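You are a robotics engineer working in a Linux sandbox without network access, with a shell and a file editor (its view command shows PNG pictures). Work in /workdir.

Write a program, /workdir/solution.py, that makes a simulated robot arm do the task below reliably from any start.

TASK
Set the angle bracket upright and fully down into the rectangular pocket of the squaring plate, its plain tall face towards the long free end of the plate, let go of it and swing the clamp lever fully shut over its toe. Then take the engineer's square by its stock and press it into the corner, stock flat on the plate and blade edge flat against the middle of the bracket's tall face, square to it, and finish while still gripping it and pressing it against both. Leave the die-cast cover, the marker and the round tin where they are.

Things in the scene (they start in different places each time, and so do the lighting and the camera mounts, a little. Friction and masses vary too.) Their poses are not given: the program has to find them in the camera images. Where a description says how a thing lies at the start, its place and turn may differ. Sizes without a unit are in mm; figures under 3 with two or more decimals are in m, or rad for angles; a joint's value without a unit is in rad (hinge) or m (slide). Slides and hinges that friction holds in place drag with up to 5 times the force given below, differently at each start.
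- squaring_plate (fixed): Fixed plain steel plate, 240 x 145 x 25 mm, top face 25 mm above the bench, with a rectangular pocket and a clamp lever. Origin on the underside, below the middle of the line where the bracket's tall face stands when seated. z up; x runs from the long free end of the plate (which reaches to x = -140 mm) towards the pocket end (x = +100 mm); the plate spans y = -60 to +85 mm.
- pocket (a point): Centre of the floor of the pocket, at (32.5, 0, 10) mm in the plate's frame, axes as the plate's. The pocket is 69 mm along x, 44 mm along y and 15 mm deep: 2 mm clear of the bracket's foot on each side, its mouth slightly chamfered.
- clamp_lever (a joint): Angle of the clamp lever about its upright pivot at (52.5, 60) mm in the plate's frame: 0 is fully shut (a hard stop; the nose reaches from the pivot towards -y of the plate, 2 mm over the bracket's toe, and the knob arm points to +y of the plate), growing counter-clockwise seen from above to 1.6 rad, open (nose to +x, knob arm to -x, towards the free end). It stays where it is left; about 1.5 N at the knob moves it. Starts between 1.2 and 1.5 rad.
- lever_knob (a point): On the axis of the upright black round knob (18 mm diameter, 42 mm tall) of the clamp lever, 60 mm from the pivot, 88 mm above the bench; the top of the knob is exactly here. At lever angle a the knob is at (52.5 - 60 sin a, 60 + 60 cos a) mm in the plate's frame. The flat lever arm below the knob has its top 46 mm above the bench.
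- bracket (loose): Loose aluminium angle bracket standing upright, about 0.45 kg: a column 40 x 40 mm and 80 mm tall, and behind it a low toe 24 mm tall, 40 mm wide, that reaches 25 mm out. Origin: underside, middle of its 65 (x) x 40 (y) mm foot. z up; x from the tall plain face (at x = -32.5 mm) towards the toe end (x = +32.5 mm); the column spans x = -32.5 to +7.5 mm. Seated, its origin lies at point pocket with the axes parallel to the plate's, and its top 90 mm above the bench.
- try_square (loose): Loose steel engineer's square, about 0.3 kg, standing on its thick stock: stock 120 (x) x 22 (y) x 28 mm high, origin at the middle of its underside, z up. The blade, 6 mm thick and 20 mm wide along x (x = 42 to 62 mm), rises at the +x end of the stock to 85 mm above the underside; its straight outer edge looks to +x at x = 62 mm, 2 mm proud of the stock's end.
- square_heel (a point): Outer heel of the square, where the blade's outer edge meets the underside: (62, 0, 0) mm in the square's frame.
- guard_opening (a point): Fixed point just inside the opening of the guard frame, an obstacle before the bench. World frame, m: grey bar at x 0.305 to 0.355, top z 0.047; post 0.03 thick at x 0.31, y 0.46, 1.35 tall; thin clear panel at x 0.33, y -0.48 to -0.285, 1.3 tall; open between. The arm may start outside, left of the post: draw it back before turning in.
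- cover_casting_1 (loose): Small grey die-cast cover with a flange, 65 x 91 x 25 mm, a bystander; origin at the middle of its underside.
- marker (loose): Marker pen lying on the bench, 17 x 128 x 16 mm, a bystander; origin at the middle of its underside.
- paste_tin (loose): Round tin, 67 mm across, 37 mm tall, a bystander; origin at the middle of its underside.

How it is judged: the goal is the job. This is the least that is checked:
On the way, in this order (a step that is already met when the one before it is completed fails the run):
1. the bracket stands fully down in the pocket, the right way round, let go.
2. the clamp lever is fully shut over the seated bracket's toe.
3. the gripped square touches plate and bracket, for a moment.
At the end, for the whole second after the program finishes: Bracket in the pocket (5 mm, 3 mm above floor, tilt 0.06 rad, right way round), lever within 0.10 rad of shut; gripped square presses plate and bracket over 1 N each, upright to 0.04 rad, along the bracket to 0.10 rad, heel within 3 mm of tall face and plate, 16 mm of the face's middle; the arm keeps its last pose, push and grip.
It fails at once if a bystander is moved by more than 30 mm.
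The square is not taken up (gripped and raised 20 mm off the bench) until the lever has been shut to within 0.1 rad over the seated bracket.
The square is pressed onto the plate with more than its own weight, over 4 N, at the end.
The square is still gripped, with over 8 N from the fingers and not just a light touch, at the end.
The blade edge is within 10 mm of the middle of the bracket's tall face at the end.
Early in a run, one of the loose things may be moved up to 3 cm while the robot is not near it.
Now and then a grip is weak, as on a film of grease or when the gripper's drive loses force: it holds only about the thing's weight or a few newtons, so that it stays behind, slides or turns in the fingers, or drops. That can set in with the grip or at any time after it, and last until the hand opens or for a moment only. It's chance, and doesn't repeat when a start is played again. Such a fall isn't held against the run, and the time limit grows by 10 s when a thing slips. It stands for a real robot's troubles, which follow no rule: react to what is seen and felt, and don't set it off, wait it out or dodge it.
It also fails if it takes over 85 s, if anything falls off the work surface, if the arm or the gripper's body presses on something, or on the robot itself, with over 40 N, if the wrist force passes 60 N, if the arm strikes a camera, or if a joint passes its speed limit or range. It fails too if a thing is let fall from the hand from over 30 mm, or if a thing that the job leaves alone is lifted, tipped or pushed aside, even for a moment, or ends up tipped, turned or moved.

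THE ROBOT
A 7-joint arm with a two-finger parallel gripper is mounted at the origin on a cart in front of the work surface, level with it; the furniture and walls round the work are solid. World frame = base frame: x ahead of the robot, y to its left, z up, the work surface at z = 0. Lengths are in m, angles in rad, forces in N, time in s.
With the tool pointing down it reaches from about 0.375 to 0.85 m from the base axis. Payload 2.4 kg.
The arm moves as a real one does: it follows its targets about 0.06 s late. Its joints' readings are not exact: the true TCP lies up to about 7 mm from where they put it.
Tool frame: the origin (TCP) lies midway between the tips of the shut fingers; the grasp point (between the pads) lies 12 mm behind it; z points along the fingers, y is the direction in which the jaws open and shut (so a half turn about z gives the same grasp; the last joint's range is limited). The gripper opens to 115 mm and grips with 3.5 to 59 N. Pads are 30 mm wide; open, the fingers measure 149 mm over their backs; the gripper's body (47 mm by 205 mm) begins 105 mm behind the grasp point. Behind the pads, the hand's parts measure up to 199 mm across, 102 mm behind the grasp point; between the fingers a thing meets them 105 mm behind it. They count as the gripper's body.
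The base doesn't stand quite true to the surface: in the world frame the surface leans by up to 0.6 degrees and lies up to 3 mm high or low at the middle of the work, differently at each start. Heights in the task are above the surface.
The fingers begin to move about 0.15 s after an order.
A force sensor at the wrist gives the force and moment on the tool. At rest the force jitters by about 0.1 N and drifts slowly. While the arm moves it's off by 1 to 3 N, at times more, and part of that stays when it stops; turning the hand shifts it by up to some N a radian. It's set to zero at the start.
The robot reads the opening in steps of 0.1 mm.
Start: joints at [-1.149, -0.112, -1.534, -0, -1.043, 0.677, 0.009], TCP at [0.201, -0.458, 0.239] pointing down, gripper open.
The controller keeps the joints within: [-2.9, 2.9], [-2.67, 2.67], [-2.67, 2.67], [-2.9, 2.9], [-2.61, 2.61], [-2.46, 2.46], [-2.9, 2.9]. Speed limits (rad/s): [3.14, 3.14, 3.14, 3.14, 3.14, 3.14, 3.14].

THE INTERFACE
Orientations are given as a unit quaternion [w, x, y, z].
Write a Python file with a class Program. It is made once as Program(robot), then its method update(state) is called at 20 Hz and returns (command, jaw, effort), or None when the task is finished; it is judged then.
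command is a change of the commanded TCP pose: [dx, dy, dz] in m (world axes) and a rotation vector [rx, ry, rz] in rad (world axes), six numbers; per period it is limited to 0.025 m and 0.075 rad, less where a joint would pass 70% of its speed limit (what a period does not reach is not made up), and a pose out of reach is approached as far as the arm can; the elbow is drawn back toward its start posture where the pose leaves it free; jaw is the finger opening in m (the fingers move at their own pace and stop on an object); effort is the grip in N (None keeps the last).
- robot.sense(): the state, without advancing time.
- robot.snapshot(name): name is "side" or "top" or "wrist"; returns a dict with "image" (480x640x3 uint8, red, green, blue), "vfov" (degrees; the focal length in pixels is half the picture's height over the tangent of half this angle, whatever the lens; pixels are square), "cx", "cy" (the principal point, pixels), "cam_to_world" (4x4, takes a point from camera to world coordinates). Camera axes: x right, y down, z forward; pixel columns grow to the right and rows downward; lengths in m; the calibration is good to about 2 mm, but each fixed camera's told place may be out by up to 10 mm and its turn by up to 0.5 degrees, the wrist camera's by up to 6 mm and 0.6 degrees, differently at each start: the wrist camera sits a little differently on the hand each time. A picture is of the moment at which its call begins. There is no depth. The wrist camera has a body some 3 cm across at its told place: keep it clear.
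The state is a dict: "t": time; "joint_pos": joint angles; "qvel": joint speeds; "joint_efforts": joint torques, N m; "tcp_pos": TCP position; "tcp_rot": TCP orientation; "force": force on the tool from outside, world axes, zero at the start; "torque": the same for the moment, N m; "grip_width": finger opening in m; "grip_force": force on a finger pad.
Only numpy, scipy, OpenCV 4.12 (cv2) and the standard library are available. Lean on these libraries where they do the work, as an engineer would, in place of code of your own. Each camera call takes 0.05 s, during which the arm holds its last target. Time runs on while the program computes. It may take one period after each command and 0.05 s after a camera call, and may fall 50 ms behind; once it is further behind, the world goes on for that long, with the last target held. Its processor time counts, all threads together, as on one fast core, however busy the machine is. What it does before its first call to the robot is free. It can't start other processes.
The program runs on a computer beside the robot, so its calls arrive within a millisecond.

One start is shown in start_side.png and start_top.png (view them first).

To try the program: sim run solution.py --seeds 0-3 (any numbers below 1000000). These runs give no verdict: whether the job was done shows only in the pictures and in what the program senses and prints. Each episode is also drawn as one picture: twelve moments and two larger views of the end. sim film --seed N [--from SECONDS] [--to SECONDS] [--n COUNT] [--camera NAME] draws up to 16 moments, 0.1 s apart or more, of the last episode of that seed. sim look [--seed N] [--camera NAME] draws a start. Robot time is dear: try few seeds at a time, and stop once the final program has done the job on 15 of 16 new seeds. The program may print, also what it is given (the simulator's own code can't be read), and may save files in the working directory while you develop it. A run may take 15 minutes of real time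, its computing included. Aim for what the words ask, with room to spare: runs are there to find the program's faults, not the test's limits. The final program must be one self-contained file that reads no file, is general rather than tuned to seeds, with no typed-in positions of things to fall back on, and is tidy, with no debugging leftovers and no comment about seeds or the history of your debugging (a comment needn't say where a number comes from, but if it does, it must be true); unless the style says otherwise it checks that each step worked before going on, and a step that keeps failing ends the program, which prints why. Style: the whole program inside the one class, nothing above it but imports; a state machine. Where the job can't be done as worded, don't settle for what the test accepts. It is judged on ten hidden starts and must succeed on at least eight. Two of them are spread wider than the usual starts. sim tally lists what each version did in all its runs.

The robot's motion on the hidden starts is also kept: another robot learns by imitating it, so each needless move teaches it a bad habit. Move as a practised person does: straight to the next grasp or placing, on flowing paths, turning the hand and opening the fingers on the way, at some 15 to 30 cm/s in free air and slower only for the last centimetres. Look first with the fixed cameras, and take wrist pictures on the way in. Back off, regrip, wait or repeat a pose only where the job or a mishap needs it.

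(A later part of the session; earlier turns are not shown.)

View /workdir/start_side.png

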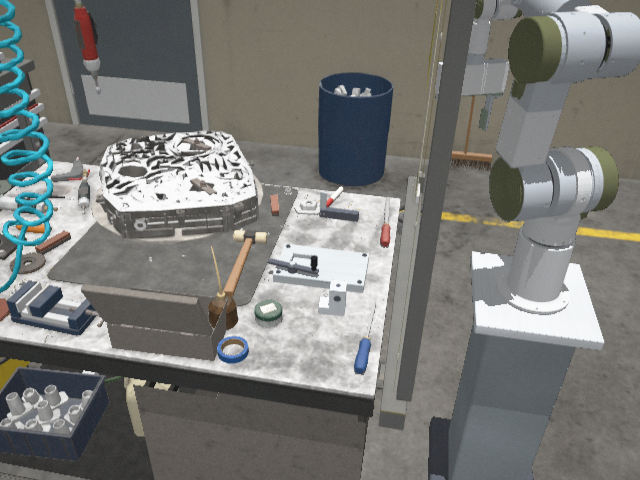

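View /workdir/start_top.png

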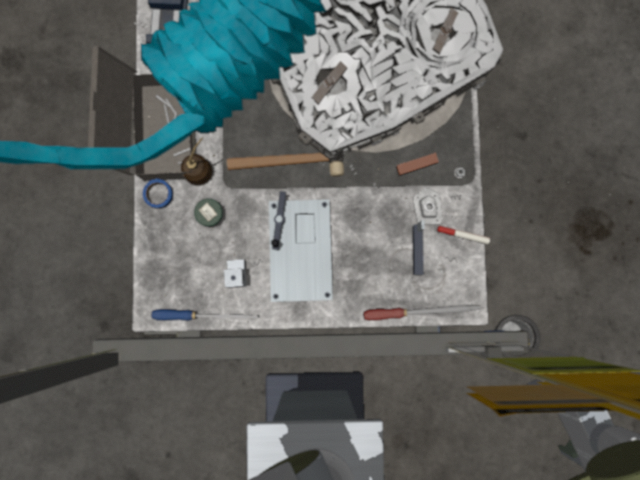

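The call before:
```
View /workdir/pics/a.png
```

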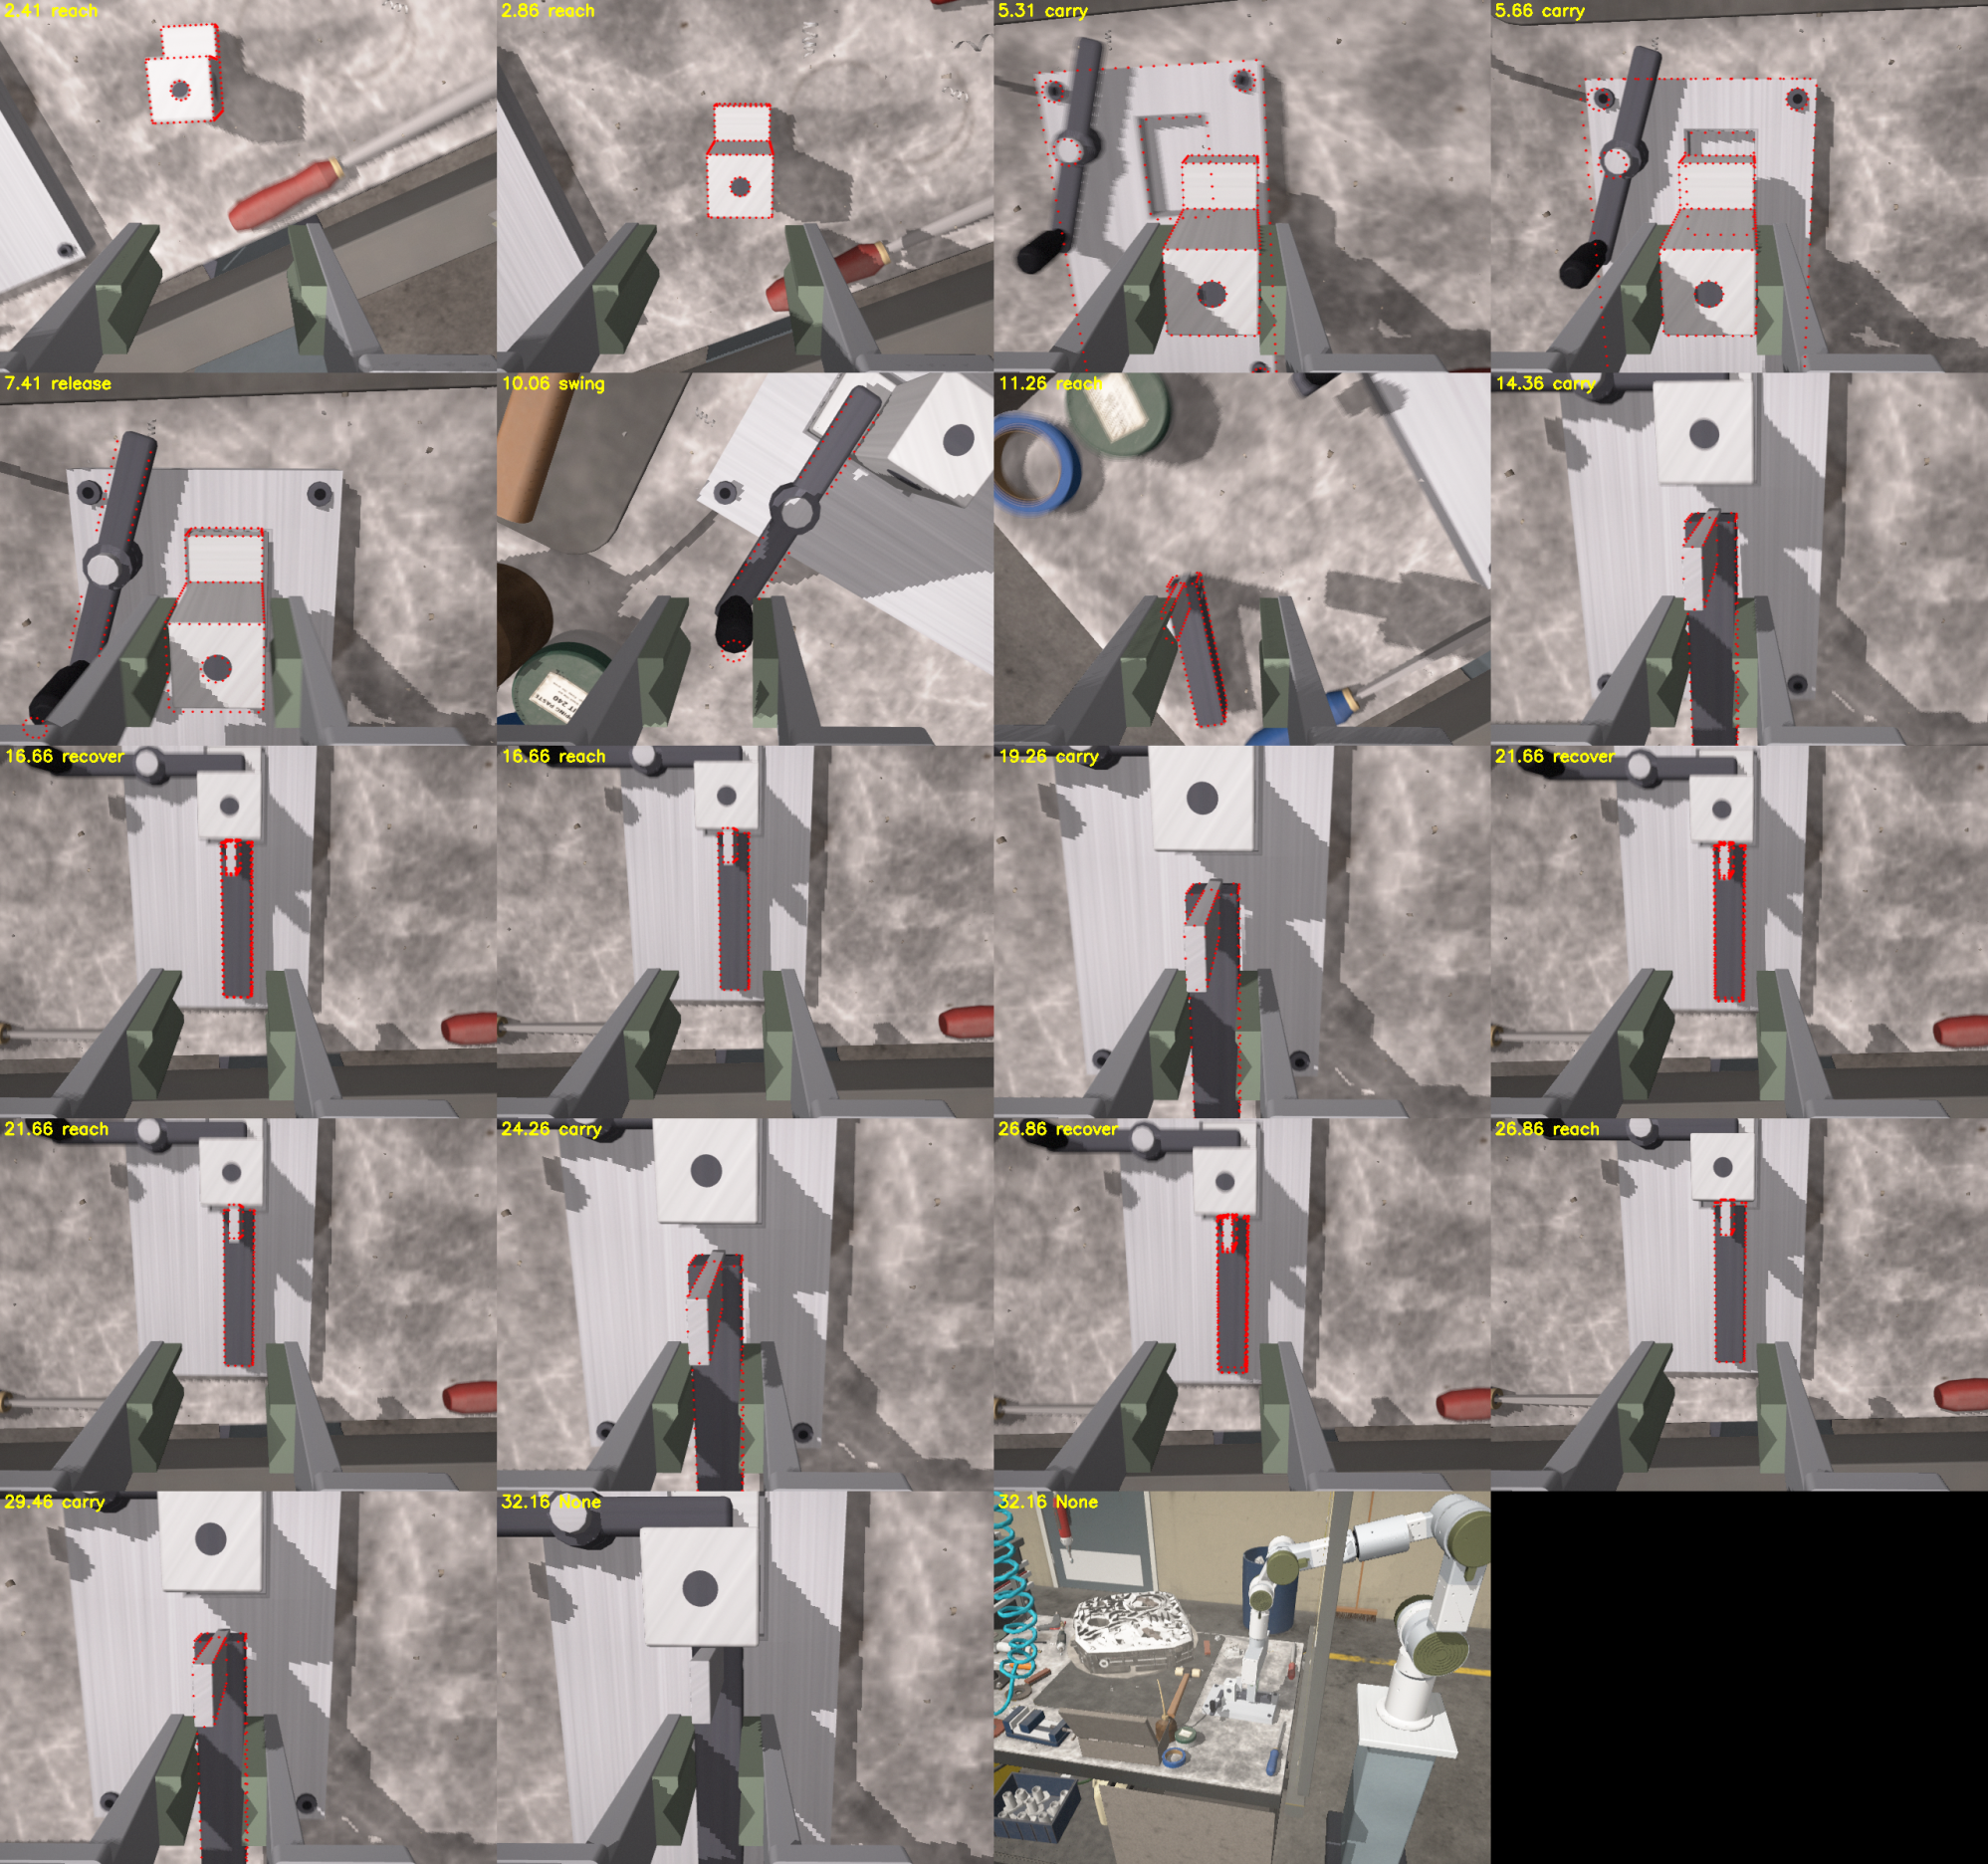

